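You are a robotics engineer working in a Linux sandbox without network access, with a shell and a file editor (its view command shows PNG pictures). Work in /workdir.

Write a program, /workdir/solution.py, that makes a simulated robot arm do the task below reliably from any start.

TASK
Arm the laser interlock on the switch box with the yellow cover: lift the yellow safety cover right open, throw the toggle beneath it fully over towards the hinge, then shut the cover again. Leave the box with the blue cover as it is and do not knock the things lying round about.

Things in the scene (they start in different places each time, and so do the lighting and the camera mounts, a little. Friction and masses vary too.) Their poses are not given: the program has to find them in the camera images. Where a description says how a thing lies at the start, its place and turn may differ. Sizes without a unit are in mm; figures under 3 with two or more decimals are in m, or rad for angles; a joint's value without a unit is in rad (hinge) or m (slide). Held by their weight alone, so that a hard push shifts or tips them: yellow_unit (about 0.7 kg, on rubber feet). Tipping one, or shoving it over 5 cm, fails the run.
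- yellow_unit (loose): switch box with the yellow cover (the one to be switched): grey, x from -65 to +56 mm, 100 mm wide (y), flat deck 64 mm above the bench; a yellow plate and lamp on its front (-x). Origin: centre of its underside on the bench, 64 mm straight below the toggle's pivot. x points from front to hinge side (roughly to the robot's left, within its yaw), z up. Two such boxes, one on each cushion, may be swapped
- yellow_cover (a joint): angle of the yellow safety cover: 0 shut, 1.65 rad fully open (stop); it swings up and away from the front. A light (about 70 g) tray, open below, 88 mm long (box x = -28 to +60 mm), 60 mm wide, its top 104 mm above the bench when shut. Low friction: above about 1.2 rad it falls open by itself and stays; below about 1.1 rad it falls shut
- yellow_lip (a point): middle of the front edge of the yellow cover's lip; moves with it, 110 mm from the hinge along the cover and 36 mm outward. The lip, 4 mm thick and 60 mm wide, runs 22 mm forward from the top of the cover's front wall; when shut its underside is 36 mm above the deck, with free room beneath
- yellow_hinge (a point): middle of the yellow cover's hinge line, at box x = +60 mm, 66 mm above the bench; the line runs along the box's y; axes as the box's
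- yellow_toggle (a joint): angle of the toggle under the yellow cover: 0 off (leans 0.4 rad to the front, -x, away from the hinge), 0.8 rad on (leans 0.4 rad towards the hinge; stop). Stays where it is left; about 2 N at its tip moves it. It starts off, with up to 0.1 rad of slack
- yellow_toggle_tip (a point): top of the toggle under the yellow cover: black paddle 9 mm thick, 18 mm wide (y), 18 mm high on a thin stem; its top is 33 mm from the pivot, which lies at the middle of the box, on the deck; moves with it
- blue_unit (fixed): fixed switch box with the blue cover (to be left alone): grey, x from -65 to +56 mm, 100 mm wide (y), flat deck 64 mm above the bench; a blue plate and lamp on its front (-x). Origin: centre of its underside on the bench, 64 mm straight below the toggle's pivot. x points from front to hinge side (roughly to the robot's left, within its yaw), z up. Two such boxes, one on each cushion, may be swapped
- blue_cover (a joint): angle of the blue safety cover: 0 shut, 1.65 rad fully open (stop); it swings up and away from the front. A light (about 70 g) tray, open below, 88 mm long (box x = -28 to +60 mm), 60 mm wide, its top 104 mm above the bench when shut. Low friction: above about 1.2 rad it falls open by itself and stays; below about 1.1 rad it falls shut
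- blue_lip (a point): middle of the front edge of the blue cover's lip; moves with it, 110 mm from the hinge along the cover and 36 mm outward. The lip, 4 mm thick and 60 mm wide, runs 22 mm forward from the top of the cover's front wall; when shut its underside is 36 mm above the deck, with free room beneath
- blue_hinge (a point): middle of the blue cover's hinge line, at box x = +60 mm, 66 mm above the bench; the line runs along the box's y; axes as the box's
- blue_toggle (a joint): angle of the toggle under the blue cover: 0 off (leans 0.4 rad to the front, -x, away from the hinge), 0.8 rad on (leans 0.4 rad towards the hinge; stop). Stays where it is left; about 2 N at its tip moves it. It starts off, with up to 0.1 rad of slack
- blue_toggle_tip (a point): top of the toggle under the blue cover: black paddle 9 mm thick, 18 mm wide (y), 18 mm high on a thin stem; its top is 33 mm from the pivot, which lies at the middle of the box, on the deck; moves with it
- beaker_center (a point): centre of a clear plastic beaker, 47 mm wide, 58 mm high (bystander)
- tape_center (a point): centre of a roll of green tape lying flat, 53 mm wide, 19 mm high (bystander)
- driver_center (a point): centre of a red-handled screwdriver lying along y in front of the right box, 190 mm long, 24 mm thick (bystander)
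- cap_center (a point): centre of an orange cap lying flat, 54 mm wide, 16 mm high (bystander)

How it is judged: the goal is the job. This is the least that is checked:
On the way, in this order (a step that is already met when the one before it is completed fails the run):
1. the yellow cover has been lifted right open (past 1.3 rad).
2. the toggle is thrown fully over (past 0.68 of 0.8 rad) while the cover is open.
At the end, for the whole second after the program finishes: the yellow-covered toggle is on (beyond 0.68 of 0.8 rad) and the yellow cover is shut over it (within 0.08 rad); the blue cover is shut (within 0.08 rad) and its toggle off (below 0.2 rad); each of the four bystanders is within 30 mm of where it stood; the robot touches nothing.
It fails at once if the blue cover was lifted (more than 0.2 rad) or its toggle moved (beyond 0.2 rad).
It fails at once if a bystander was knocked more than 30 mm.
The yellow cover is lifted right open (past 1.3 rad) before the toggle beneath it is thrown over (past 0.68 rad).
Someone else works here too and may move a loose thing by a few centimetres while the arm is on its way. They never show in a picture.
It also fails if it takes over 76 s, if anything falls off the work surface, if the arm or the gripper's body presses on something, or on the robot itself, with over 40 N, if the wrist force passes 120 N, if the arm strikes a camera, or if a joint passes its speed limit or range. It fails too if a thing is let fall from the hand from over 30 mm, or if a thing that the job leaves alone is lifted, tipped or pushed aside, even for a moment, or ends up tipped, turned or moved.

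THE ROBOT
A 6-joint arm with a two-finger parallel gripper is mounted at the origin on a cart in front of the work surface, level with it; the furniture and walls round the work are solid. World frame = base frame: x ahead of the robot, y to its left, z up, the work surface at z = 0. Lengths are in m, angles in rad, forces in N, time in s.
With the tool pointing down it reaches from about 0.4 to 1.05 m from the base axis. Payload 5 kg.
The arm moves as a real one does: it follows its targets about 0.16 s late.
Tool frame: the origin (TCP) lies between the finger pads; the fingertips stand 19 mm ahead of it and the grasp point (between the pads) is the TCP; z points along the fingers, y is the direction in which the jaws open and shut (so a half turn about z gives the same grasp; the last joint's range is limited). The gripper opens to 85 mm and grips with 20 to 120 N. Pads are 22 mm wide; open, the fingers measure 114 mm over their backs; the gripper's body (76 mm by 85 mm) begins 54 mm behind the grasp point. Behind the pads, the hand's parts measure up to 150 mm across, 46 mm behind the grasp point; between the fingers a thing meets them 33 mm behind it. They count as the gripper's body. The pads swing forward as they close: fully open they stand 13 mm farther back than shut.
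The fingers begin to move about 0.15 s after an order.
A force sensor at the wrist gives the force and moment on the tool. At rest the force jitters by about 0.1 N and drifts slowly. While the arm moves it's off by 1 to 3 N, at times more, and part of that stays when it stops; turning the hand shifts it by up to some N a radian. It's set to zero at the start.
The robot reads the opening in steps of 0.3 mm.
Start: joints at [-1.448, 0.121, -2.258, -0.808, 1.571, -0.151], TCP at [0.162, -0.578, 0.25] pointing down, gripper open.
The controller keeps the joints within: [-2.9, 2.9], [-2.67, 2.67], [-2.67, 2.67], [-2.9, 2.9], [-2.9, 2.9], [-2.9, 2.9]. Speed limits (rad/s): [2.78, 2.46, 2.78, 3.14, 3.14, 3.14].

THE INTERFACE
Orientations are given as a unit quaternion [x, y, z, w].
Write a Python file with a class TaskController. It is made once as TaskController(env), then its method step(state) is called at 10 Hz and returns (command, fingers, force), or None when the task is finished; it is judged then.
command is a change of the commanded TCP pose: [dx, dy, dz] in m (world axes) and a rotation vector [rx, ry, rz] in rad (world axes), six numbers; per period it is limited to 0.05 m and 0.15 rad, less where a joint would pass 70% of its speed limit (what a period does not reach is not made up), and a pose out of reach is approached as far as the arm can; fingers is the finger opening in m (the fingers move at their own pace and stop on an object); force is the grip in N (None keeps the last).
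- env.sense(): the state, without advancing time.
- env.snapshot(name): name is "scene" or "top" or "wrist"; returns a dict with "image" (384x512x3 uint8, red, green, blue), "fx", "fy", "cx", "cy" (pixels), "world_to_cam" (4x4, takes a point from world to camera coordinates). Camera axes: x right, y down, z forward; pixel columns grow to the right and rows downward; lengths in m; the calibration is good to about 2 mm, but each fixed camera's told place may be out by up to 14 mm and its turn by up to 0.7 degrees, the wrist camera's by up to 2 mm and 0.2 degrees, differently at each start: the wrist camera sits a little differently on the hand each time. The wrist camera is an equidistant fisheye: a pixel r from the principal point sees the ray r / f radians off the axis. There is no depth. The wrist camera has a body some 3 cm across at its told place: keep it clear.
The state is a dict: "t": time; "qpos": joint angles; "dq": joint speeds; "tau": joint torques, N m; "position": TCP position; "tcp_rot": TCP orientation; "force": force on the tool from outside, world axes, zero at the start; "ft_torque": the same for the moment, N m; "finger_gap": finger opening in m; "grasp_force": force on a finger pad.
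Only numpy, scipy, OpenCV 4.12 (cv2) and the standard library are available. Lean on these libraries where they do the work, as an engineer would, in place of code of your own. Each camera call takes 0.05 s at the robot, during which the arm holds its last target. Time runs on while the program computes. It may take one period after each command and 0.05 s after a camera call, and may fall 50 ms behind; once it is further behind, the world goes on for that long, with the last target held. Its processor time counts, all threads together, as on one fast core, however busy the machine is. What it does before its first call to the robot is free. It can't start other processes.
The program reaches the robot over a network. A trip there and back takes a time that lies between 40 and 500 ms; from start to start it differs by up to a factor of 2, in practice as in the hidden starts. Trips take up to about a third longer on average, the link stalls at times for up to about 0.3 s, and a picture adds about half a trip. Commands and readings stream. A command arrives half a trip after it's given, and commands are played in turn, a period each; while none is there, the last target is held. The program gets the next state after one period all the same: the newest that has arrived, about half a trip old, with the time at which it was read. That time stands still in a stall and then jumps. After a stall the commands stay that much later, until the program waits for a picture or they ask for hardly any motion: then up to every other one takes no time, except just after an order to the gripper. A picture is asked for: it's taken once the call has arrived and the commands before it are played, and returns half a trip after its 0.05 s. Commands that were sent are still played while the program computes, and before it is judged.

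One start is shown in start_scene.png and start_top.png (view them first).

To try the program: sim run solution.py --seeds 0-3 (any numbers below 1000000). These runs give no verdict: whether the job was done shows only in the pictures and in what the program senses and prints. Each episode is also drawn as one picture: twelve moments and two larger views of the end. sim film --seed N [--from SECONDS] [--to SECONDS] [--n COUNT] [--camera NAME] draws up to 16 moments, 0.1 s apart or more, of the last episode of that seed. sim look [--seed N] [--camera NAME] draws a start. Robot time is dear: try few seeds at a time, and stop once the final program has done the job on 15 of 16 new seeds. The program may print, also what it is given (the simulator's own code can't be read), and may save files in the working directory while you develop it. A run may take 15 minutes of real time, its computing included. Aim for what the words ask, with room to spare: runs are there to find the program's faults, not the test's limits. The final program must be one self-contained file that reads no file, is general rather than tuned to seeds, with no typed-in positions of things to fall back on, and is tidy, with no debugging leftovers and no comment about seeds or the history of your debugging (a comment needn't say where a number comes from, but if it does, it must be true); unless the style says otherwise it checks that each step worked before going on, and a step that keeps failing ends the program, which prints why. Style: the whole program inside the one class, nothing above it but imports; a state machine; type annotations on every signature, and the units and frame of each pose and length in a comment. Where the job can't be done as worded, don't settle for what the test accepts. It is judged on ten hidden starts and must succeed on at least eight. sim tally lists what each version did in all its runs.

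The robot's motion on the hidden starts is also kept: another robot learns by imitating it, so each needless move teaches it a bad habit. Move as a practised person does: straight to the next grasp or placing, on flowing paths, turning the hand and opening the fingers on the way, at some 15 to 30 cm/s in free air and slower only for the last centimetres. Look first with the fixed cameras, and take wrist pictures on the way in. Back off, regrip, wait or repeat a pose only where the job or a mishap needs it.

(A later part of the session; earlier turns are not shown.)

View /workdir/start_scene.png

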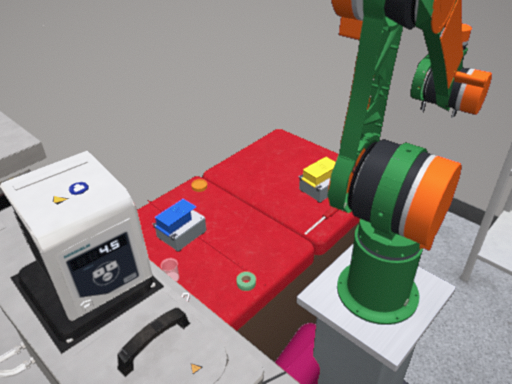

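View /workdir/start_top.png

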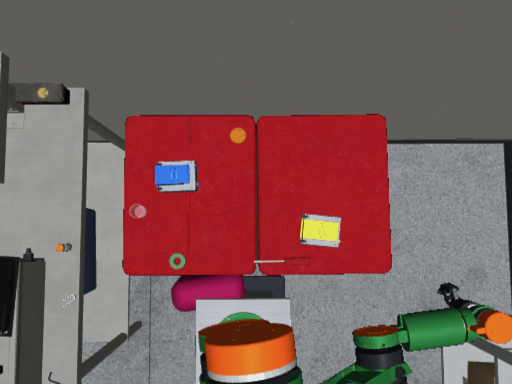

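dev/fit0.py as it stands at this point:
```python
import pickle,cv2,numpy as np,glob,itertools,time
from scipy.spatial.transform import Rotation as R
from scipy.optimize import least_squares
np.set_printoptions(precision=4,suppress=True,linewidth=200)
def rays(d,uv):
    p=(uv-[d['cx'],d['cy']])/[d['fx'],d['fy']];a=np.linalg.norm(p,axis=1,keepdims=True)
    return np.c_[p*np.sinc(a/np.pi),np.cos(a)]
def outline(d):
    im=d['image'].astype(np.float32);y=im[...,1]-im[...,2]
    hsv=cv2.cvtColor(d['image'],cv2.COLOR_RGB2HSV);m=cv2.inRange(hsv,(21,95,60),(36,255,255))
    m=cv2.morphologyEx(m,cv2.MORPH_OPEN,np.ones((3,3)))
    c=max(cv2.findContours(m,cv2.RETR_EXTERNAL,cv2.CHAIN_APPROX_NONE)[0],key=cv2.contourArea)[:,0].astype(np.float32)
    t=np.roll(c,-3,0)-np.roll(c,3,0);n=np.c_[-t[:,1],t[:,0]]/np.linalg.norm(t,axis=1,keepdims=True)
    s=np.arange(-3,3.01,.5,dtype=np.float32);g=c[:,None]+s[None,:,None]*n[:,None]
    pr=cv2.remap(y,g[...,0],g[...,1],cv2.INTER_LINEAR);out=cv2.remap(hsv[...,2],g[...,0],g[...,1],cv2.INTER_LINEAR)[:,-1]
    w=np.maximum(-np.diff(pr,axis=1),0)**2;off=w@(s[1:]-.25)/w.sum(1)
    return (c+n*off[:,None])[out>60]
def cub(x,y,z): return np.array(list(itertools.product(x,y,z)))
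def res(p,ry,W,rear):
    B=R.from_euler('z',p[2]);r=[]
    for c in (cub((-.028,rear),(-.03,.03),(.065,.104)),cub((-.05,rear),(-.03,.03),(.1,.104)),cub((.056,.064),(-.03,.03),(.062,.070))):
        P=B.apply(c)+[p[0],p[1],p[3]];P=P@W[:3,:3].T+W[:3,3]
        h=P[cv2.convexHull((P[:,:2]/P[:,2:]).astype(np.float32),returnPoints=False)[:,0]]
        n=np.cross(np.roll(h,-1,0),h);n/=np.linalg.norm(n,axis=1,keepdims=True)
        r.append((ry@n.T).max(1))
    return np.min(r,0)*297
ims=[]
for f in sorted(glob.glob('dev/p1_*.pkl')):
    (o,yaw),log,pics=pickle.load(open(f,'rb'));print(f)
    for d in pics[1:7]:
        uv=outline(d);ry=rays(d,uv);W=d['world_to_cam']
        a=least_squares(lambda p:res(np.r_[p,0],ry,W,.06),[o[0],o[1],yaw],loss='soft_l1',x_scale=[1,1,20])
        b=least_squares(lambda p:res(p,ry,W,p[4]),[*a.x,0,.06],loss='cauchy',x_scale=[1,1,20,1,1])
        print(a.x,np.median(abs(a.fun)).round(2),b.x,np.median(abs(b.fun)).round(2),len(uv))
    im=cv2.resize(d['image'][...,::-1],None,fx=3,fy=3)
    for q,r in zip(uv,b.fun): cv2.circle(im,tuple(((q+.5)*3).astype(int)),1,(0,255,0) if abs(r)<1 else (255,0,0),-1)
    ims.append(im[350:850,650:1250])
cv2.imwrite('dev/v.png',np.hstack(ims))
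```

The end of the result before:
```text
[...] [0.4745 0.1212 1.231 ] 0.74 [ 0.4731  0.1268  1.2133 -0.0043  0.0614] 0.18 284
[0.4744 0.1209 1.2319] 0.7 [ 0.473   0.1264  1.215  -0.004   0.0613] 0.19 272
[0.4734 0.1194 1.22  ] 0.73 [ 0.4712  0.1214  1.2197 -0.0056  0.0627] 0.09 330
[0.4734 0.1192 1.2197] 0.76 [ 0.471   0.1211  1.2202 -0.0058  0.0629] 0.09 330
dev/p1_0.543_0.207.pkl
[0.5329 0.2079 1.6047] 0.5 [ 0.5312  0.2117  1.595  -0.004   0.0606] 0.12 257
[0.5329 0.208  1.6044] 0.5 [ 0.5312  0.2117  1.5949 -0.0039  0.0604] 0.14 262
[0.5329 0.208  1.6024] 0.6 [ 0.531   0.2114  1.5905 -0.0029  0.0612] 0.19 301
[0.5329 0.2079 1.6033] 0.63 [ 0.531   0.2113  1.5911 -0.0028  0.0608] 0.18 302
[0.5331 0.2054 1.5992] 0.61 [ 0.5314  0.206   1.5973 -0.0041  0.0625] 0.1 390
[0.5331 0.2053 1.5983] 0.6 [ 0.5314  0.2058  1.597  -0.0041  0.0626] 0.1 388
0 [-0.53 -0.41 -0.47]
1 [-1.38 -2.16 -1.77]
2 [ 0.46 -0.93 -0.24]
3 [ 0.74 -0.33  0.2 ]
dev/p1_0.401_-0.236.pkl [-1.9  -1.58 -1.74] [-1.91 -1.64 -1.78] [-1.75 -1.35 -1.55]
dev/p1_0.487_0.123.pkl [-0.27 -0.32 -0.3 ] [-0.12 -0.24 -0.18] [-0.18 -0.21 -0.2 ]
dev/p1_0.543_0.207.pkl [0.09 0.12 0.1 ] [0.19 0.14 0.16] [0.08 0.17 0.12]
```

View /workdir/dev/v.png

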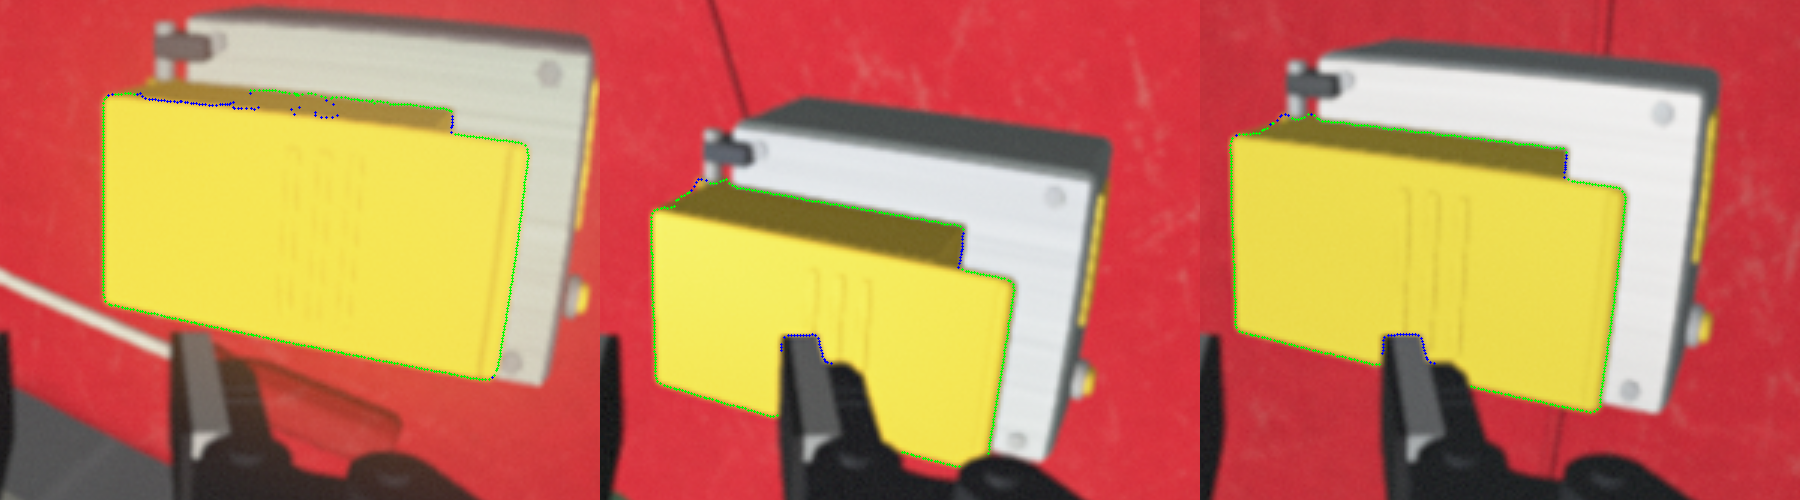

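```bash
cd /workdir; cat > dev/fit1.py <<'E'
exec(open('dev/fit0.py').read().split('ims=[]')[0].replace('(21,95,60)','(17,95,60)'))
D=[]
for f in sorted(glob.glob('dev/p1_*.pkl')):
    (o,yaw),log,pics=pickle.load(open(f,'rb'))
    a=least_squares(lambda p:res(np.r_[p,0],rays(pics[2],outline(pics[2])),pics[2]['world_to_cam'],.06),[o[0],o[1],yaw],loss='soft_l1',x_scale=[1,1,20]).x
    D.append((a,[(pics[i],outline(pics[i])) for i in (2,4,6)]))
names=['front','rear','lip','hw','top','bot','fs','bias','z0','lipbot']
g0=np.array([-.028,.06,-.05,.03,.104,.065,1,0,0,.1])
def full(x,free):
    g=g0.copy();g[free]=x[:len(free)];x=x[len(free):].reshape(-1,9);out=[]
    for p,(a,views) in zip(x,D):
        B=R.from_euler('z',p[2]);out+=[p[3:6]/.001,p[6:]/.002]
        for d,uv in views:
            ry=R.from_rotvec(p[6:]).apply(rays(dict(d,fx=d['fx']*g[6],fy=d['fy']*g[6]),uv));W=d['world_to_cam'];r=[]
            for c in (cub((g[0],g[1]),(-g[3],g[3]),(g[5],g[4])),cub((g[2],g[1]),(-g[3],g[3]),(g[9],g[4])),cub((.055,.065),(-.03,.03),(.061,.071))):
                P=B.apply(c)+[p[0],p[1],g[8]];P=P@W[:3,:3].T+W[:3,3]-p[3:6]
                h=P[cv2.convexHull((P[:,:2]/P[:,2:]).astype(np.float32),returnPoints=False)[:,0]]
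                n=np.cross(np.roll(h,-1,0),h);n/=np.linalg.norm(n,axis=1,keepdims=True)
                r.append((ry@n.T).max(1))
            out.append(np.min(r,0)*297-g[7])
    return np.concatenate(out)
for free in ([],[7],[8],[6],[6,7],[7,8],[0,1,2,3,5],[0,1,2,3,5,8],[0,1,2,3,5,6,8],[0,1,2,3,5,7,8]):
    x0=np.r_[g0[free],np.concatenate([np.r_[a,np.zeros(6)] for a,_ in D])]
    s=least_squares(full,x0,args=(free,),loss='cauchy',f_scale=.5,x_scale='jac',max_nfev=60)
    print(round(s.cost,1),np.median(abs(s.fun)).round(3),{names[i]:round(float(v),4) for i,v in zip(free,s.x)});print(s.x[len(free):].reshape(-1,9))
E
python3 dev/fit1.py
```

```text
291.7 0.215 {}
[[ 0.4114 -0.2626  1.8023  0.0016  0.     -0.0071 -0.0005  0.0056 -0.0044]
 [ 0.4693  0.117   1.2334 -0.0002 -0.     -0.0087 -0.0119  0.0128 -0.0092]
 [ 0.5334  0.2019  1.6029  0.0011  0.     -0.0081 -0.0015  0.0107 -0.0078]]
190.9 0.181 {'bias': -1.5807}
[[ 0.4097 -0.2571  1.7954 -0.0015 -0.      0.0059  0.0025  0.0012  0.0014]
 [ 0.475   0.1206  1.2191 -0.0019  0.      0.0063  0.0018  0.0037  0.0006]
 [ 0.5336  0.2072  1.5951 -0.0025 -0.      0.0065  0.0023  0.0066  0.0002]]
269.2 0.221 {'z0': 0.0046}
[[ 0.4101 -0.2589  1.7967 -0.0042  0.     -0.008  -0.0026  0.0052  0.0031]
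 [ 0.4704  0.1203  1.2253 -0.0045 -0.0001 -0.0094 -0.0136  0.0089 -0.0001]
 [ 0.533   0.2053  1.5973 -0.0039  0.     -0.0091 -0.0039  0.0087 -0.    ]]
278.7 0.215 {'fs': 0.9698}
[[ 0.4107 -0.2627  1.8023  0.0002 -0.0001  0.0008 -0.0038  0.0117 -0.0038]
 [ 0.4696  0.1168  1.2342 -0.0018 -0.0001  0.0002 -0.0116  0.0187 -0.0104]
 [ 0.5333  0.2016  1.6035 -0.0004 -0.0001  0.0003 -0.0027  0.0172 -0.0082]]
183.2 0.178 {'fs': 1.0355, 'bias': -1.936}
[[ 0.41   -0.2552  1.7915 -0.0013 -0.0001  0.0002  0.0067 -0.0048  0.0034]
 [ 0.477   0.1209  1.2152 -0.0002  0.0001 -0.0007  0.0078 -0.005   0.0013]
 [ 0.5349  0.2081  1.5929 -0.0011 -0.      0.0001  0.0071 -0.0015 -0.    ]]
179.7 0.196 {'bias': -1.3399, 'z0': 0.0034}
[[ 0.4087 -0.2548  1.7907 -0.0056 -0.      0.0033  0.      0.0015  0.008 ]
 [ 0.4754  0.1217  1.2174 -0.004  -0.      0.0027  0.0002  0.0011  0.0038]
 [ 0.5339  0.2084  1.5929 -0.005  -0.      0.0029  0.0014  0.0051  0.0032]]
160.4 0.126 {'front': -0.0257, 'rear': 0.0603, 'lip': -0.0486, 'hw': 0.0291, 'bot': 0.0666}
[[ 0.4089 -0.2575  1.7931 -0.0026 -0.      0.0039  0.0003  0.0007  0.0051]
 [ 0.4741  0.1187  1.2202 -0.0006 -0.0001  0.0019  0.0008  0.0004 -0.0017]
 [ 0.5343  0.2055  1.5956 -0.0013 -0.      0.0028  0.0041  0.0028 -0.0018]]
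160.3 0.126 {'front': -0.0258, 'rear': 0.0603, 'lip': -0.0487, 'hw': 0.0291, 'bot': 0.0665, 'z0': 0.0005}
[[ 0.4089 -0.2573  1.793  -0.003  -0.      0.0033  0.0001  0.0008  0.0054]
 [ 0.4742  0.1189  1.22   -0.001  -0.0001  0.0013  0.0004  0.0004 -0.0013]
 [ 0.5342  0.2057  1.5953 -0.0017 -0.      0.0022  0.0035  0.0029 -0.0011]]
156.4 0.127 {'front': -0.0269, 'rear': 0.0603, 'lip': -0.0496, 'hw': 0.0295, 'bot': 0.0663, 'fs': 0.9732, 'z0': 0.0024}
[[ 0.4085 -0.2577  1.7944 -0.0052 -0.      0.0057 -0.0043  0.0073  0.006 ]
 [ 0.4735  0.1192  1.2231 -0.0036 -0.      0.0046 -0.0031  0.0075 -0.0027]
 [ 0.5336  0.2057  1.5966 -0.0041 -0.      0.0049 -0.0003  0.0099 -0.0007]]
140.1 0.117 {'front': -0.0283, 'rear': 0.06, 'lip': -0.0512, 'hw': 0.0301, 'bot': 0.0658, 'bias': -0.9011, 'z0': 0.0013}
[[ 0.4091 -0.2575  1.7947 -0.0033 -0.0001  0.0004 -0.0018  0.0055  0.0041]
 [ 0.4739  0.1198  1.2216 -0.002   0.0001 -0.0003 -0.0014  0.0045 -0.0024]
 [ 0.5335  0.2062  1.596  -0.0024 -0.      0.      0.0003  0.0069 -0.0007]]
```

```bash
cd /workdir; cat > solution.py <<'E'
import itertools
from collections import deque
from enum import Enum, auto
from typing import Any, Callable, Optional, Sequence

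import cv2
import numpy as np
from scipy.ndimage import gaussian_filter1d, map_coordinates
from scipy.optimize import least_squares
from scipy.spatial.transform import Rotation


class TaskController:
    """Opens the yellow cover, throws the toggle beneath it and shuts the cover.

    The jaws stay part open, one finger in front of the other. They cage the
    cover's lip without clamping it, so the cover is guided up and down and the
    loose box is not dragged. The front finger also pushes the toggle.

    Lengths are in m, angles in rad, times in s and forces in N. Frames:
      world   the robot's base frame;
      box     under the toggle's pivot on the bench, x towards the hinge, z up;
      cover   the box frame carried along by the cover (the same when shut);
      toggle  at the pivot, z along the stem, y as the box's;
      tool    at the TCP, z along the fingers, y towards the front finger.
    A pose is a 4x4 matrix. A waypoint is (x, z, tilt, speed): the front pad's
    leading corner in the box frame, the fingers' tilt from straight down
    towards the hinge, and the speed in m/s on the way there.
    """

    class State(Enum):
        LOCATE = auto()
        OPEN = auto()
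        THROW = auto()
        SHUT = auto()
        CONFIRM = auto()
        RECOVER = auto()
        DONE = auto()

    # The switch box. Blocks are (x, y, z) ranges in m.
    HINGE = np.array([0.060, 0.0, 0.066])  # m, box frame
    PIVOT = np.array([0.0, 0.0, 0.064])  # m, box frame
    LIP = np.array([-0.050, 0.0, 0.102])  # m, cover frame: middle of its edge
    COVER_TOP = np.array([0.005, 0.0, 0.104])  # m, cover frame: middle of the top
    COVER_BLOCKS = (  # m, cover frame: tray, top with lip, hinge barrel
        ((-0.028, 0.060), (-0.030, 0.030), (0.066, 0.104)),
        ((-0.050, 0.060), (-0.030, 0.030), (0.100, 0.104)),
        ((0.055, 0.065), (-0.030, 0.030), (0.061, 0.071)),
    )
    PADDLE_BLOCK = ((-0.0045, 0.0045), (-0.009, 0.009), (0.015, 0.033))  # m, toggle frame
    COVER_STOP = 1.65  # rad, fully open
    TOGGLE_STOP = 0.8  # rad, fully on; upright at half of this

    # The hand and arm.
    GAP = 0.034  # m between the pads, throughout
    GRIP = 20.0  # N
    PAD_CORNER = np.array([0.011, GAP / 2, 0.018])  # m, tool frame
    FINGER_BLOCKS = (  # m, tool frame: each finger's pad and back
        ((-0.011, 0.011), (GAP / 2, GAP / 2 + 0.008), (-0.030, 0.016)),
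        ((-0.011, 0.011), (-GAP / 2 - 0.008, -GAP / 2), (-0.030, 0.016)),
        ((-0.011, 0.011), (GAP / 2, GAP / 2 + 0.016), (-0.030, 0.006)),
        ((-0.011, 0.011), (-GAP / 2 - 0.016, -GAP / 2), (-0.030, 0.006)),
    )
    TOOL_LENGTH = 0.2125  # m, from the wrist centre to the TCP
    WRIST_LINK = 0.2575  # m, from joint 4 to the wrist centre
    ARM_OFFSET = 0.0903  # m, from the base axis sideways to the wrist centre
    MIN_REACH = 0.235  # m, base axis to joint 4: keeps the elbow off its limit

    # The motion.
    PERIOD = 0.1  # s
    FAST, GUIDE, SLOW, PUSH = 0.27, 0.14, 0.07, 0.035  # m/s
    TURN_RATE = 0.9  # rad/s
    BLEND = 0.11  # s, width of the filter that rounds corners and speed changes
    TRACK_Y = -0.004  # m, box frame: the plane in which the pad's corner moves
    TILT_SHUT, TILT_OPEN, TILT_TOGGLE = 0.85, 0.12, 0.40  # rad
    LIP_DEPTH = 0.012  # m that the pads reach past the lip's edge
    STANDOFF = (-0.078, 0.135, TILT_SHUT)  # m, m, rad; box frame: before the lip
    ABOVE_TOGGLE = (-0.040, 0.135, TILT_TOGGLE)  # m, m, rad; box frame
    PUSH_START = (-0.023, 0.0885, TILT_TOGGLE)  # m, m, rad; box frame
    PUSH_END = (0.0058, 0.087, TILT_TOGGLE)  # m, m, rad; box frame: just past the stop

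    # The checks.
    MAX_FORCE = 25.0  # N
    MAX_TRIES = 3
    TIME_LIMIT = 68.0  # s
    SHUT_WITHIN = 0.05  # rad
    OPEN_BEYOND = 1.45  # rad
    ON_BEYOND = 0.74  # rad
    EDGE_ROUNDING = 0.9  # pixels that the cover's rounded edges take off its outline

    def __init__(self, env: Any) -> None:
        self.env = env
        self.state = self.State.LOCATE
        self.handlers: dict[Enum, Callable[[], Enum]] = {
            self.State.LOCATE: self.locate,
            self.State.OPEN: self.open_cover,
            self.State.THROW: self.throw_toggle,
            self.State.SHUT: self.shut_cover,
            self.State.CONFIRM: self.confirm,
            self.State.RECOVER: self.recover,
        }
        self.tries: dict[str, int] = {}
        self.path: deque[np.ndarray] = deque()  # tool poses to come, world frame
        self.target = np.eye(4)  # commanded tool pose, world frame
        self.box = np.zeros(3)  # x, y (m) and yaw (rad) of the box, world frame
        self.lean = 0.0  # rad about the jaws' axis, wrist away from the robot
        self.hand_eye = np.eye(4)  # tool pose in the wrist camera's frame, as told
        self.camera_shift: Optional[float] = None  # m along the tool's y
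        self.toggle_on = False

    # ---------------------------------------------------------- state machine

    def step(self, state: dict[str, Any]) -> Optional[tuple[np.ndarray, float, float]]:
        """Plays the planned path; when it runs out, the next state looks and plans."""
        if state["t"] > self.TIME_LIMIT:
            self.path.clear()
            self.state = self.give_up("out of time")
        while not self.path:
            if self.state is self.State.DONE:
                return None
            self.state = self.handlers[self.state]()
        pose = self.path.popleft()
        command = self.difference(pose, self.target)
        self.target = pose
        return command, self.GAP, self.GRIP

    def give_up(self, reason: str) -> Enum:
        print(f"Stopped: {reason}.")
        return self.State.DONE

    def locate(self) -> Enum:
        self.target = self.measured_pose()
        for camera in ("top", "scene"):
            box = self.find_box(self.env.snapshot(camera))
            if box is not None:
                break
        else:
            return self.give_up("neither fixed camera shows the yellow cover")
        self.hand_eye = self.env.snapshot("wrist")["world_to_cam"] @ self.measured_pose()
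        self.box = box
        self.choose_lean()
        self.swing_to(self.tool_pose(*self.STANDOFF))
        return self.State.OPEN

    def open_cover(self) -> Enum:
        view = self.wrist_view()
        print("cover", self.fit_cover(view), self.box, self.camera_shift)
        self.choose_lean()
        self.follow([
            (*self.at_lip(-0.05, -0.016), self.GUIDE),
            (*self.at_lip(-0.05), self.SLOW),
            (*self.at_lip(0.10), self.SLOW),
            *[(*self.at_lip(angle), self.GUIDE) for angle in np.linspace(0.2, 1.5, 14)],
            (*self.at_lip(1.5, -0.020), self.SLOW),
            (0.055, 0.192, 0.2, self.FAST),
            (0.0, 0.172, 0.35, self.FAST),
            (*self.ABOVE_TOGGLE, self.FAST),
        ])
        return self.State.THROW

    def throw_toggle(self) -> Enum:
        view = self.wrist_view()
        print("cover", self.fit_cover(view), self.box, self.fit_toggle(view))
        self.follow([
            (-0.029, 0.103, self.TILT_TOGGLE, self.GUIDE),
            (*self.PUSH_START, self.SLOW),
            (*self.PUSH_END, self.PUSH),
        ])
        return self.State.SHUT

    def shut_cover(self) -> Enum:
        view = self.wrist_view()
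        print("toggle", self.fit_toggle(view), self.fit_cover(view), self.box)
        self.follow([
            (-0.002, 0.104, self.TILT_TOGGLE, self.SLOW),
            (0.0, 0.150, 0.35, self.FAST),
            (0.035, 0.190, 0.2, self.FAST),
            (*self.at_lip(1.5, -0.026), self.FAST),
            (*self.at_lip(1.5), self.SLOW),
            *[(*self.at_lip(angle), self.GUIDE) for angle in np.linspace(1.4, 0.2, 13)],
            (*self.at_lip(-0.05), self.SLOW),
            (*self.at_lip(-0.05, -0.022), self.SLOW),
            (*self.STANDOFF, self.GUIDE),
        ])
        return self.State.CONFIRM

    def confirm(self) -> Enum:
        view = self.wrist_view()
        print("cover", self.fit_cover(view), self.box)
        return self.State.DONE

    def recover(self) -> Enum:
        return self.State.DONE

    # --------------------------------------------------------------- geometry

    @staticmethod
    def make_pose(rotation: Rotation, position: Sequence[float]) -> np.ndarray:
        pose = np.eye(4)
        pose[:3, :3], pose[:3, 3] = rotation.as_matrix(), position
        return pose

    @staticmethod
    def transform(pose: np.ndarray, points: np.ndarray) -> np.ndarray:
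        return points @ pose[:3, :3].T + pose[:3, 3]

    @staticmethod
    def difference(pose: np.ndarray, origin: np.ndarray) -> np.ndarray:
        """Shift (m) and rotation vector (rad) from origin to pose, world axes."""
        turn = Rotation.from_matrix(pose[:3, :3] @ origin[:3, :3].T)
        return np.r_[pose[:3, 3] - origin[:3, 3], turn.as_rotvec()]

    def measured_pose(self) -> np.ndarray:
        """The tool's pose in the world frame, as last read."""
        state = self.env.sense()
        return self.make_pose(Rotation.from_quat(state["tcp_rot"]), state["position"])

    def box_pose(self, box: np.ndarray) -> np.ndarray:
        """The box's pose in the world frame, from its x, y and yaw."""
        return self.make_pose(Rotation.from_rotvec([0, 0, box[2]]), [box[0], box[1], 0])

    def cover_pose(self, angle: float) -> np.ndarray:
        """The cover's pose in the box frame."""
        turn = Rotation.from_rotvec([0, angle, 0])
        return self.make_pose(turn, self.HINGE - turn.apply(self.HINGE))

    def tool_pose(self, x: float, z: float, tilt: float) -> np.ndarray:
        """The tool's pose in the world frame for a waypoint."""
        down = Rotation.from_matrix([[0, -1, 0], [-1, 0, 0], [0, 0, -1]])
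        turn = Rotation.from_rotvec([0, -tilt, 0]) * down * Rotation.from_rotvec([0, -self.lean, 0])
        position = np.array([x, self.TRACK_Y, z]) - turn.apply(self.PAD_CORNER)
        return self.box_pose(self.box) @ self.make_pose(turn, position)

    def at_lip(self, angle: float, depth: float = LIP_DEPTH) -> tuple[float, float, float]:
        """x, z (m, box frame) and tilt at which the front pad carries the cover at
        this angle, reaching depth (m) past the lip's edge."""
        tilt = float(np.interp(angle, [0.1, 1.5], [self.TILT_SHUT, self.TILT_OPEN]))
        along = np.array([np.sin(tilt), 0, -np.cos(tilt)])
        across = np.array([np.cos(tilt), 0, np.sin(tilt)])
        corner = self.transform(self.cover_pose(angle), self.LIP) + depth * along - 0.002 * across
        return corner[0], corner[2], tilt

    def reach(self, pose: np.ndarray) -> float:
        """How far joint 4 stands out from the base axis (m) at this tool pose."""
        wrist = pose[:3, 3] - self.TOOL_LENGTH * pose[:3, 2]
        radius = max(np.hypot(wrist[0], wrist[1]), self.ARM_OFFSET)
        azimuth = np.arctan2(wrist[1], wrist[0]) - np.arcsin(self.ARM_OFFSET / radius)
        link = np.cross(pose[:3, 2], [-np.sin(azimuth), np.cos(azimuth), 0])
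        joint = wrist - self.WRIST_LINK * link / np.linalg.norm(link)
        return float(joint[:2] @ [np.cos(azimuth), np.sin(azimuth)])

    def choose_lean(self) -> None:
        """Takes the least lean that keeps the elbow from folding up. Leaning about
        the jaws' axis leaves the pads parallel to the hinge."""
        spots = [self.STANDOFF, self.PUSH_START, self.ABOVE_TOGGLE]
        spots += [self.at_lip(angle) for angle in (0.0, 0.5, 1.0, 1.5)]
        for self.lean in np.arange(0.0, 0.91, 0.05):
            if all(self.reach(self.tool_pose(*spot)) >= self.MIN_REACH for spot in spots):
                break

    # ----------------------------------------------------------------- motion

    def plan(self, poses: Sequence[np.ndarray], speeds: Sequence[float]) -> None:
        """Queues one blended move through tool poses (world frame), rest to rest."""
        knots = np.array([self.difference(pose, self.target) for pose in [self.target, *poses]])
        legs = np.diff(knots, axis=0)
        durations = np.maximum(np.linalg.norm(legs[:, :3], axis=1) / speeds,
                               np.linalg.norm(legs[:, 3:], axis=1) / self.TURN_RATE)
        times = np.r_[0.0, np.cumsum(durations)]
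        tick, per_period = self.PERIOD / 10, 10
        margin = 2 * self.BLEND
        periods = int(np.ceil((times[-1] + 2 * margin) / self.PERIOD))
        clock = np.arange(periods * per_period + 1) * tick - margin
        track = np.column_stack([np.interp(clock, times, axis) for axis in knots.T])
        track = gaussian_filter1d(track, self.BLEND / tick, axis=0, mode="nearest", truncate=2)
        start = Rotation.from_matrix(self.target[:3, :3])
        self.path = deque(
            self.make_pose(Rotation.from_rotvec(row[3:]) * start, self.target[:3, 3] + row[:3])
            for row in track[per_period::per_period])

    def follow(self, waypoints: Sequence[tuple[float, ...]]) -> None:
        self.plan([self.tool_pose(*point[:3]) for point in waypoints],
                  [point[3] for point in waypoints])

    def swing_to(self, goal: np.ndarray) -> None:
        """Swings round the base to a tool pose (world frame), coming down late."""
        ends = np.array([self.target[:3, 3], goal[:3, 3]])
        radii, azimuths = np.hypot(ends[:, 0], ends[:, 1]), np.arctan2(ends[:, 1], ends[:, 0])
        start, turn = Rotation.from_matrix(self.target[:3, :3]), self.difference(goal, self.target)[3:]
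        shares = np.linspace(0.0, 1.0, 21)[1:]
        poses = []
        for share in shares:
            radius, azimuth = np.interp(share, [0, 1], radii), np.interp(share, [0, 1], azimuths)
            position = [radius * np.cos(azimuth), radius * np.sin(azimuth),
                        np.interp(share ** 4, [0, 1], ends[:, 2])]
            poses.append(self.make_pose(Rotation.from_rotvec(share * turn) * start, position))
        self.plan(poses, np.interp(shares, [0, 0.1, 0.85, 1], [self.SLOW, self.FAST, self.FAST, self.GUIDE]))

    # ----------------------------------------------------------------- vision

    @staticmethod
    def yellow_outline(image: np.ndarray) -> Optional[np.ndarray]:
        """Outline pixels (column, row) of the largest yellow patch."""
        mask = cv2.inRange(cv2.cvtColor(image, cv2.COLOR_RGB2HSV), (18, 95, 60), (36, 255, 255))
        mask = cv2.morphologyEx(mask, cv2.MORPH_OPEN, np.ones((3, 3), np.uint8))
        contours = cv2.findContours(mask, cv2.RETR_EXTERNAL, cv2.CHAIN_APPROX_NONE)[0]
        if not contours:
            return None
        return max(contours, key=cv2.contourArea)[:, 0].astype(np.float32)

    def find_box(self, view: dict[str, Any]) -> Optional[np.ndarray]:
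        """Rough x, y (m) and yaw of the box in the world frame, from a fixed camera."""
        pixels = self.yellow_outline(view["image"])
        if pixels is None or cv2.contourArea(pixels) < 300:
            return None
        camera = np.linalg.inv(view["world_to_cam"])
        flat = (pixels - [view["cx"], view["cy"]]) / [view["fx"], view["fy"]]
        rays = np.c_[flat, np.ones(len(flat))] @ camera[:3, :3].T
        points = camera[:3, 3] + rays * (self.COVER_TOP[2] - camera[2, 3]) / rays[:, 2:]
        centre, size, degrees = cv2.minAreaRect(points[:, :2].astype(np.float32))
        yaw = np.radians(degrees + 90 * (size[0] < size[1])) % np.pi
        return np.r_[centre - self.COVER_TOP[0] * np.array([np.cos(yaw), np.sin(yaw)]), yaw]

    @staticmethod
    def fisheye_rays(view: dict[str, Any], pixels: np.ndarray) -> np.ndarray:
        """Unit rays in the camera frame through pixels (column, row)."""
        flat = (pixels - [view["cx"], view["cy"]]) / [view["fx"], view["fy"]]
        angle = np.linalg.norm(flat, axis=-1, keepdims=True)
        return np.concatenate([flat * np.sinc(angle / np.pi), np.cos(angle)], axis=-1)

    @staticmethod
    def fisheye_pixels(view: dict[str, Any], points: np.ndarray) -> np.ndarray:
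        """Pixels (column, row) of points in the camera frame."""
        radius = np.linalg.norm(points[..., :2], axis=-1, keepdims=True) + 1e-12
        flat = points[..., :2] / radius * np.arctan2(radius, points[..., 2:])
        return flat * [view["fx"], view["fy"]] + [view["cx"], view["cy"]]

    def outside(self, rays: np.ndarray, pose: np.ndarray, blocks: Sequence[Any]) -> np.ndarray:
        """Angle by which each ray misses the blocks (negative inside their outline),
        given their pose in the camera frame."""
        misses = []
        for block in blocks:
            corners = self.transform(pose, np.array(list(itertools.product(*block))))
            flat = corners[:, :2] / np.maximum(corners[:, 2:], 1e-3)
            hull = corners[cv2.convexHull(flat.astype(np.float32), returnPoints=False)[:, 0]]
            normals = np.cross(np.roll(hull, -1, axis=0), hull)
            misses.append((rays @ normals.T / np.linalg.norm(normals, axis=1)).max(axis=1))
        return np.min(misses, axis=0)

    @staticmethod
    def falling_edge(channel: np.ndarray, lines: np.ndarray, places: np.ndarray) -> np.ndarray:
        """Where the channel drops along each line of pixels, in the unit of places."""
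        profiles = map_coordinates(channel, [lines[..., 1], lines[..., 0]], order=1,
                                   mode="nearest", output=float)
        weights = np.maximum(-np.diff(profiles, axis=1), 0) ** 2 + 1e-9
        return weights @ ((places[1:] + places[:-1]) / 2) / weights.sum(axis=1)

    def measure_camera_shift(self, view: dict[str, Any]) -> float:
        """How far off their told place (m, tool y) the wrist camera sees the pads."""
        places = np.linspace(-0.004, 0.004, 41)
        across, along = np.meshgrid(self.GAP / 2 + places, np.linspace(-0.015, 0.005, 12))
        edges = []
        for side in (1, -1):
            points = np.stack([np.full_like(along, -self.PAD_CORNER[0]), side * across, along], axis=-1)
            lines = self.fisheye_pixels(view, self.transform(self.hand_eye, points))
            edges.append(side * np.median(self.falling_edge(view["image"].max(axis=2), lines, places)))
        return float(np.clip(np.mean(edges), -0.0025, 0.0025))

    def wrist_view(self) -> dict[str, Any]:
        """A wrist picture, its camera pose corrected by the sight of the pads."""
        view = dict(self.env.snapshot("wrist"))
        if self.camera_shift is None:
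            self.camera_shift = self.measure_camera_shift(view)
        shift = self.make_pose(Rotation.identity(), self.camera_shift * self.hand_eye[:3, 1])
        view["world_to_cam"] = shift @ view["world_to_cam"]
        view["tool_to_cam"] = shift @ self.hand_eye
        return view

    def fit_cover(self, view: dict[str, Any]) -> Optional[float]:
        """Fits the cover to its outline: updates the box's place, returns the angle."""
        image = view["image"]
        pixels = self.yellow_outline(image)
        if pixels is None or len(pixels) < 100:
            return None
        tangents = np.roll(pixels, -3, axis=0) - np.roll(pixels, 3, axis=0)
        normals = tangents[:, ::-1] * [-1, 1] / (np.linalg.norm(tangents, axis=1, keepdims=True) + 1e-9)
        places = np.linspace(-3.0, 3.0, 13)  # pixels outwards
        lines = pixels[:, None] + places[:, None] * normals[:, None]
        yellowness = image[..., 1].astype(np.float32) - image[..., 2]
        edges = pixels + normals * self.falling_edge(yellowness, lines, places)[:, None]
        rays = self.fisheye_rays(view, edges)
        beyond = map_coordinates(image.max(axis=2), lines[:, -1, ::-1].T, order=0)
        free = (beyond > 60) & (self.outside(rays, view["tool_to_cam"], self.FINGER_BLOCKS) > 0.01)
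        rays = rays[free][::2]
        if len(rays) < 40:
            return None

        def errors(guess: np.ndarray) -> np.ndarray:
            pose = view["world_to_cam"] @ self.box_pose(guess) @ self.cover_pose(guess[3])
            return self.outside(rays, pose, self.COVER_BLOCKS) * view["fx"] + self.EDGE_ROUNDING

        best = None
        for angle in (0.0, self.COVER_STOP):
            rough = least_squares(lambda box: errors(np.r_[box, angle]), self.box, loss="soft_l1",
                                  f_scale=2, x_scale=[1, 1, 20], ftol=1e-2, max_nfev=20)
            if best is None or rough.cost < best[0].cost:
                best = rough, angle
        fine = least_squares(errors, np.r_[best[0].x, best[1]], loss="cauchy", x_scale=[1, 1, 20, 20], ftol=1e-3, max_nfev=20)
        print("   fit", np.mean(np.abs(fine.fun) < 1.5), len(rays), best[0].x, fine.x)
        self.box = best[0].x
        return float(fine.x[3])

    def fit_toggle(self, view: dict[str, Any]) -> Optional[float]:
        return None
E
cat > dev/wrap.py <<'E'


import pickle, time
np.set_printoptions(precision=4, suppress=True, linewidth=200)
Base = TaskController
class Env:
    def __init__(s, env): s.e = env; s.pics = []
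    def sense(s): return s.e.sense()
    def snapshot(s, n):
        d = s.e.snapshot(n); s.pics.append(dict(d, name=n, st=s.e.sense(), box=s.c.box.copy(), state=s.c.state.name)); return d
class TaskController(Base):
    def __init__(s, env):
        e = Env(env); e.c = s; super().__init__(e); s.log = []
    def step(s, st):
        n = len(s.env.pics); t0 = time.process_time()
        r = super().step(st)
        if len(s.env.pics) > n: print(f"  t={st['t']:.2f} -> {s.state.name} cpu {time.process_time()-t0:.3f} lean {s.lean:.2f}")
        s.log.append((st, s.target.copy(), s.state.name, s.box.copy(), s.lean))
        if r is None:
            b = s.log[0][3]; f = f'/workdir/dev/r_{b[0]:.3f}_{b[1]:.3f}.pkl'
            pickle.dump((s.log, s.env.pics, s.hand_eye, s.camera_shift), open(f, 'wb'))
            q = np.array([l[0]['qpos'] for l in s.log]); F = np.array([l[0]['force'] for l in s.log])
            print(f, 'q3', q[:, 2].min().round(2), 'qmax', abs(q).max(0).round(2), 'F', np.linalg.norm(F, axis=1).max().round(1))
        return r
E
cat > dev/mk.sh <<'E'
cat /workdir/solution.py /workdir/dev/wrap.py > /workdir/dev/run.py
E
cat > dev/clear.py <<'E'
import sys;sys.path.insert(0,'.')
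import numpy as np,cv2,io,contextlib
from solution import TaskController as C
from scipy.spatial.transform import Rotation as R
c=C(None);c.wrist_view=lambda:None;c.fit_cover=lambda v:0;c.fit_toggle=lambda v:0
c.box=np.array([.6,-.3,1.57]);c.choose_lean();c.target=c.tool_pose(*c.STANDOFF)
ims=[]
for h in(c.open_cover,c.throw_toggle,c.shut_cover):
    h();im=np.full((700,640,3),255,np.uint8);px=lambda p:np.int32(np.c_[(p[:,0]+.15)*2000,700-(p[:,2]-.0)*2000])
    for a in(0,1.65):
        for b in c.COVER_BLOCKS:
            P=c.transform(c.cover_pose(a),np.array([[b[0][i],0,b[2][j]] for i,j in((0,0),(0,1),(1,1),(1,0))]));cv2.polylines(im,[px(P)],1,(0,180,220),2)
    for a in(-.4,.4):
        b=c.PADDLE_BLOCK;P=R.from_euler('y',a).apply([[b[0][i],0,b[2][j]] for i,j in((0,0),(0,1),(1,1),(1,0))])+c.PIVOT;cv2.polylines(im,[px(P)],1,(0,0,0),2)
    cv2.polylines(im,[px(np.array([[-.065,0,0],[-.065,0,.064],[.056,0,.064],[.056,0,0]]))],1,(90,90,90),2)
    for k,T in enumerate(c.path):
        T2=np.linalg.inv(c.box_pose(c.box))@T
        for s,col in((1,(255,0,0)),(-1,(0,0,255))):
            P=c.transform(T2,np.array([[0,s*y,z] for y,z in((.017,-.033),(.017,.018),(.025,.018),(.032,0),(.035,-.025),(.065,-.046),(.06,-.09))]))
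            cv2.polylines(im,[px(P if k%4==0 else P[:3])],0,col,1)
    print(len(c.path));c.target=c.path[-1];ims.append(im)
cv2.imwrite('dev/v.png',np.hstack(ims))
E
python3 dev/clear.py
```

View /workdir/dev/v.png

```text
cover 0 [ 0.6  -0.3   1.57] None
36
cover 0 [ 0.6  -0.3   1.57] 0
18
toggle 0 0 [ 0.6  -0.3   1.57]
41
```

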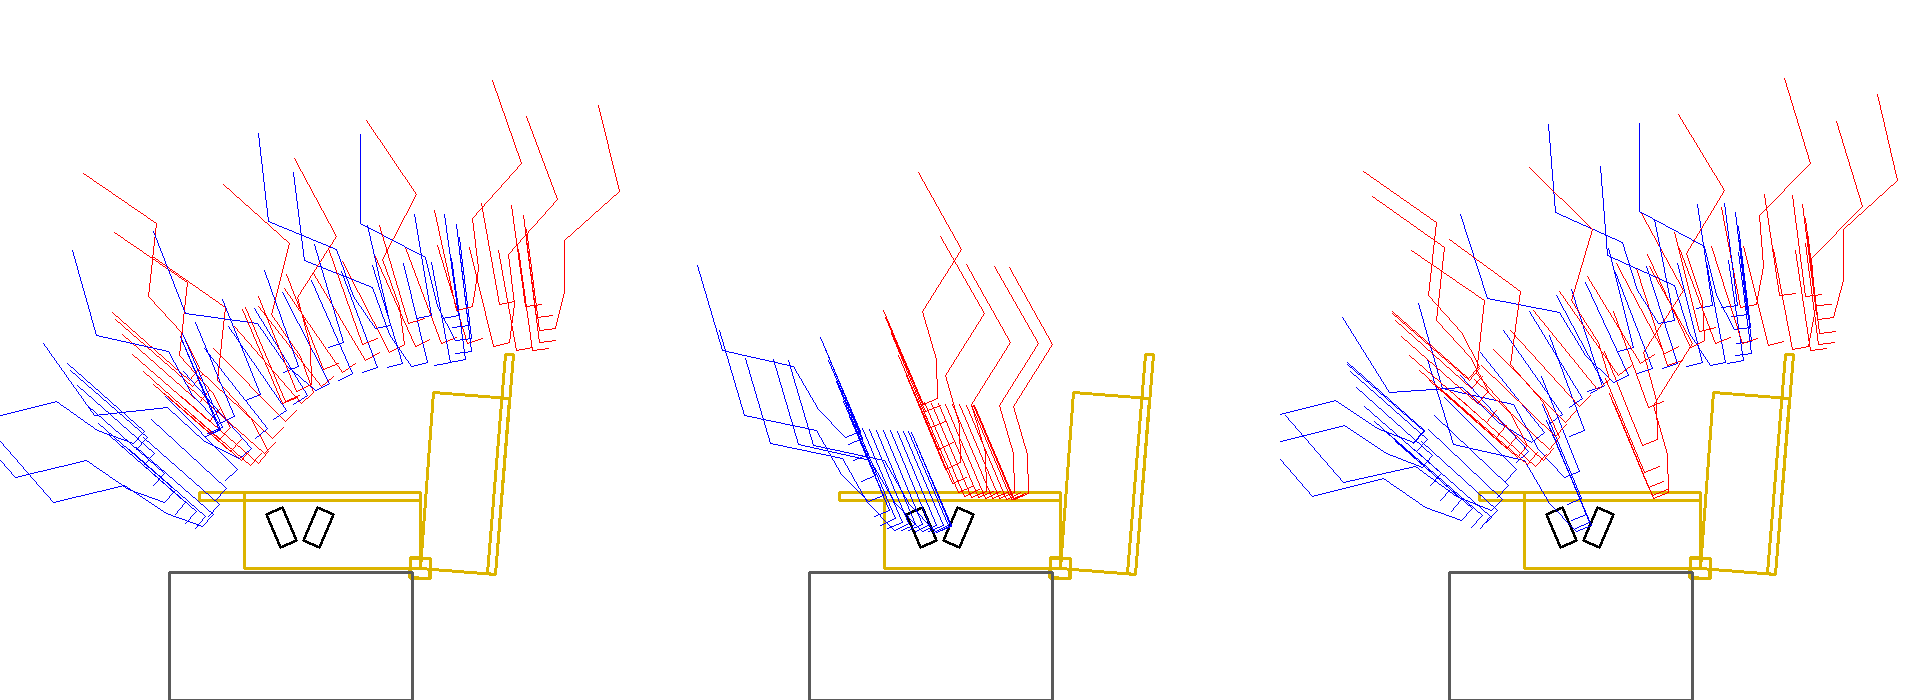

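```bash
cd /workdir; python3 - <<'E'
s=open('solution.py').read()
s=s.replace("TILT_SHUT, TILT_OPEN, TILT_TOGGLE = 0.85, 0.12, 0.40","TILT_SHUT, TILT_OPEN, TILT_TOGGLE = 0.85, -0.10, 0.40")
s=s.replace("""        tilt = float(np.interp(angle, [0.1, 1.5], [self.TILT_SHUT, self.TILT_OPEN]))
""","""        tilt = float(np.interp(angle, [0.2, 1.4], [self.TILT_SHUT, self.TILT_OPEN]))
""").replace("LIP_DEPTH = 0.012","LIP_DEPTH = 0.0125")
s=s.replace("""np.linspace(0.2, 1.5, 14)],
            (*self.at_lip(1.5, -0.020), self.SLOW),
            (0.055, 0.192, 0.2, self.FAST),
            (0.0, 0.172, 0.35, self.FAST),""","""np.linspace(0.2, 1.4, 13)],
            (*self.at_lip(1.47), self.SLOW),
            (*self.at_lip(1.47, -0.016), self.GUIDE),
            (0.050, 0.197, 0.08, self.GUIDE),
            (0.0, 0.178, 0.28, self.FAST),""")
s=s.replace("""            (0.0, 0.150, 0.35, self.FAST),
            (0.035, 0.190, 0.2, self.FAST),
            (*self.at_lip(1.5, -0.026), self.FAST),
            (*self.at_lip(1.5), self.SLOW),
            *[(*self.at_lip(angle), self.GUIDE) for angle in np.linspace(1.4, 0.2, 13)],
            (*self.at_lip(-0.05), self.SLOW),""","""            (0.0, 0.150, 0.30, self.FAST),
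            (0.035, 0.190, 0.12, self.FAST),
            (*self.at_lip(1.52, -0.018), self.GUIDE),
            (*self.at_lip(1.52), self.SLOW),
            (*self.at_lip(1.37), self.SLOW),
            *[(*self.at_lip(angle), self.GUIDE) for angle in np.linspace(1.3, 0.2, 12)],
            (*self.at_lip(-0.06), self.SLOW),""")
open('solution.py','w').write(s)
E
cat >> dev/clear.py <<'E'
# quasi-static 2D cover simulation
def seg(P,n=25): return np.concatenate([np.linspace(P[i],P[i+1],n) for i in range(len(P)-1)])
def dist(P,a,b):
    Q=c.transform(np.linalg.inv(c.cover_pose(a)),P)[:,[0,2]];lo=np.array([b[0][0],b[2][0]]);hi=np.array([b[0][1],b[2][1]])
    d=np.maximum(lo-Q,Q-hi);return (np.linalg.norm(np.maximum(d,0),axis=1)+np.minimum(d.max(1),0)).min()
c.target=c.tool_pose(*c.STANDOFF);a=0
for h in(c.open_cover,c.throw_toggle,c.shut_cover):
    h();prev=c.target
    for T in c.path:
        for u in np.linspace(.1,1,10):
            T2=np.linalg.inv(c.box_pose(c.box))@(prev*(1-u)+T*u)
            F=[seg(c.transform(T2,np.array([[0,s*y,z] for y,z in((.017,-.033),(.017,.018),(.025,.018),(.032,0),(.035,-.025),(.065,-.046))]))) for s in(1,-1)]
            cand=np.clip(a+np.sign(a-1.15)*.03+np.r_[0,np.outer(np.arange(1,40)*.003,[1,-1]).ravel()],0,1.65)
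            for k in cand:
                if min(dist(f,k,c.COVER_BLOCKS[1]) for f in F)>0: a=k;break
        E=c.transform(np.linalg.inv(T2),c.transform(c.cover_pose(a),c.LIP))
        if h!=c.throw_toggle: print('%.2f depth %5.1f y %5.1f | front: wall %5.1f top %5.1f | rear: top %5.1f'%(a,18-E[2]*1e3,E[1]*1e3,dist(F[0],a,c.COVER_BLOCKS[0])*1e3,dist(F[0],a,c.COVER_BLOCKS[1])*1e3,dist(F[1],a,c.COVER_BLOCKS[1])*1e3))
        prev=T
    c.target=prev
E
python3 dev/clear.py
```

```text
cover 0 [ 0.6  -0.3   1.57] None
35
cover 0 [ 0.6  -0.3   1.57] 0
18
toggle 0 0 [ 0.6  -0.3   1.57]
44
cover 0 [ 0.6  -0.3   1.57] None
0.00 depth -42.2 y  23.0 | front: wall  58.3 top  40.9 | rear: top  56.2
0.00 depth -38.9 y  21.5 | front: wall  55.3 top  37.6 | rear: top  52.7
0.00 depth -31.3 y  18.0 | front: wall  48.9 top  30.0 | rear: top  45.0
0.00 depth -21.0 y  13.8 | front: wall  41.0 top  20.2 | rear: top  35.0
0.00 depth -11.2 y  10.9 | front: wall  34.5 top  12.5 | rear: top  26.4
0.00 depth  -3.2 y   9.9 | front: wall  29.1 top   7.2 | rear: top  20.3
0.00 depth   3.7 y   9.8 | front: wall  23.9 top   5.7 | rear: top  15.7
0.00 depth   9.2 y  10.9 | front: wall  19.1 top   4.7 | rear: top  12.9
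0.00 depth  11.7 y  14.0 | front: wall  15.2 top   1.6 | rear: top  13.6
0.04 depth  12.5 y  15.8 | front: wall  13.1 top   0.1 | rear: top  15.5
0.11 depth  12.8 y  16.0 | front: wall  12.1 top   0.0 | rear: top  17.5
0.21 depth  13.1 y  15.9 | front: wall  11.5 top   0.2 | rear: top  19.1
0.32 depth  13.2 y  15.8 | front: wall  11.0 top   0.2 | rear: top  20.3
0.44 depth  13.2 y  15.8 | front: wall  10.8 top   0.2 | rear: top  21.1
0.55 depth  13.2 y  15.7 | front: wall  10.7 top   0.1 | rear: top  21.6
0.66 depth  13.3 y  15.7 | front: wall  10.5 top   0.1 | rear: top  22.2
0.78 depth  13.3 y  15.6 | front: wall  10.3 top   0.1 | rear: top  22.8
0.89 depth  13.3 y  15.6 | front: wall  10.2 top   0.0 | rear: top  23.3
1.01 depth  13.3 y  15.2 | front: wall  10.1 top   0.1 | rear: top  23.6
1.12 depth  13.3 y  15.1 | front: wall  10.0 top   0.1 | rear: top  24.1
1.37 depth  12.1 y  -0.3 | front: wall  13.0 top  15.4 | rear: top  12.4
1.60 depth   7.7 y -14.7 | front: wall  14.7 top  29.7 | rear: top   0.2
1.65 depth   5.2 y -11.7 | front: wall  17.0 top  26.7 | rear: top   3.3
1.65 depth  -0.6 y  -7.2 | front: wall  23.1 top  22.2 | rear: top   7.8
1.65 depth  -9.8 y  -7.5 | front: wall  32.0 top  24.6 | rear: top  12.3
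1.65 depth -17.7 y -12.5 | front: wall  39.0 top  32.7 | rear: top  17.9
1.65 depth -22.3 y -21.7 | front: wall  41.6 top  42.8 | rear: top  22.1
1.65 depth -24.8 y -34.5 | front: wall  43.4 top  55.3 | rear: top  25.7
1.65 depth -26.7 y -51.0 | front: wall  49.1 top  71.1 | rear: top  35.6
1.65 depth -27.9 y -70.5 | front: wall  60.2 top  89.8 | rear: top  51.4
1.65 depth -27.1 y -91.4 | front: wall  75.2 top 108.8 | rear: top  69.7
1.65 depth -24.6 y -110.7 | front: wall  90.3 top 124.3 | rear: top  86.2
1.65 depth -22.4 y -124.2 | front: wall 100.3 top 134.3 | rear: top  96.7
1.65 depth -21.6 y -129.9 | front: wall 104.4 top 138.4 | rear: top 101.1
1.65 depth -21.5 y -130.9 | front: wall 105.1 top 139.1 | rear: top 101.9
cover 0 [ 0.6  -0.3   1.57] 0
toggle 0 0 [ 0.6  -0.3   1.57]
1.65 depth  40.2 y -107.4 | front: wall  55.9 top  89.9 | rear: top  46.6
1.65 depth  38.4 y -107.5 | front: wall  56.7 top  90.7 | rear: top  47.6
1.65 depth  34.1 y -107.5 | front: wall  58.8 top  92.8 | rear: top  50.0
1.65 depth  26.9 y -106.4 | front: wall  61.6 top  95.6 | rear: top  53.7
1.65 depth  16.3 y -101.8 | front: wall  63.8 top  97.8 | rear: top  58.5
1.65 depth   3.6 y -91.9 | front: wall  62.7 top  96.7 | rear: top  58.1
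1.65 depth  -8.1 y -77.3 | front: wall  55.8 top  89.8 | rear: top  49.7
1.65 depth -16.4 y -61.0 | front: wall  47.3 top  77.6 | rear: top  37.6
1.65 depth -20.4 y -46.0 | front: wall  42.6 top  64.2 | rear: top  27.6
1.65 depth -20.9 y -33.0 | front: wall  40.0 top  52.3 | rear: top  21.5
1.65 depth -20.1 y -21.0 | front: wall  39.5 top  41.1 | rear: top  20.0
1.65 depth -19.4 y -10.4 | front: wall  40.5 top  31.9 | rear: top  20.0
1.65 depth -17.3 y  -3.2 | front: wall  39.4 top  25.1 | rear: top  20.9
1.65 depth -12.5 y  -0.2 | front: wall  34.8 top  19.7 | rear: top  19.3
1.65 depth  -5.9 y   0.4 | front: wall  28.2 top  15.8 | rear: top  16.4
1.65 depth   0.7 y  -0.0 | front: wall  21.7 top  15.0 | rear: top  15.0
1.65 depth   5.5 y  -1.9 | front: wall  16.8 top  17.0 | rear: top  13.0
1.65 depth   7.5 y  -6.3 | front: wall  14.7 top  21.4 | rear: top   8.6
1.65 depth   7.2 y -13.4 | front: wall  14.5 top  28.3 | rear: top   1.6
1.58 depth   8.2 y -14.6 | front: wall  14.5 top  29.6 | rear: top   0.3
1.47 depth   9.3 y -14.4 | front: wall  14.4 top  29.4 | rear: top   0.1
1.35 depth  10.2 y -13.9 | front: wall  14.4 top  28.9 | rear: top   0.3
1.24 depth  10.9 y -13.6 | front: wall  14.4 top  28.6 | rear: top   0.2
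1.08 depth  12.4 y  -9.1 | front: wall  14.3 top  24.2 | rear: top   3.7
0.78 depth  13.5 y  12.4 | front: wall  11.2 top   2.7 | rear: top  20.3
0.64 depth  13.2 y  15.9 | front: wall  10.5 top   0.0 | rear: top  22.3
0.53 depth  13.2 y  16.0 | front: wall  10.6 top   0.1 | rear: top  21.7
0.41 depth  13.2 y  16.0 | front: wall  10.8 top   0.0 | rear: top  21.1
0.30 depth  13.1 y  16.0 | front: wall  11.1 top   0.1 | rear: top  20.4
0.21 depth  13.0 y  16.1 | front: wall  11.4 top   0.0 | rear: top  19.5
0.13 depth  13.1 y  16.0 | front: wall  11.7 top   0.2 | rear: top  18.0
0.07 depth  13.1 y  16.2 | front: wall  12.1 top   0.1 | rear: top  16.4
0.01 depth  12.7 y  15.8 | front: wall  13.1 top   0.3 | rear: top  14.6
0.00 depth  12.1 y  12.2 | front: wall  16.1 top   3.3 | rear: top  11.9
0.00 depth   8.8 y   9.7 | front: wall  20.2 top   5.9 | rear: top  12.2
0.00 depth   2.9 y   9.1 | front: wall  25.0 top   6.4 | rear: top  15.7
0.00 depth  -4.1 y   9.3 | front: wall  30.1 top   8.2 | rear: top  20.4
0.00 depth -11.3 y   9.8 | front: wall  35.2 top  13.2 | rear: top  25.6
0.00 depth -19.6 y  11.7 | front: wall  40.8 top  19.5 | rear: top  32.5
0.00 depth -28.9 y  15.7 | front: wall  47.4 top  27.8 | rear: top  41.7
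0.00 depth -37.1 y  20.0 | front: wall  53.9 top  35.8 | rear: top  50.4
0.00 depth -41.5 y  22.6 | front: wall  57.7 top  40.2 | rear: top  55.4
0.00 depth -42.8 y  23.3 | front: wall  58.8 top  41.4 | rear: top  56.8
0.00 depth -42.8 y  23.3 | front: wall  58.8 top  41.5 | rear: top  56.8
```

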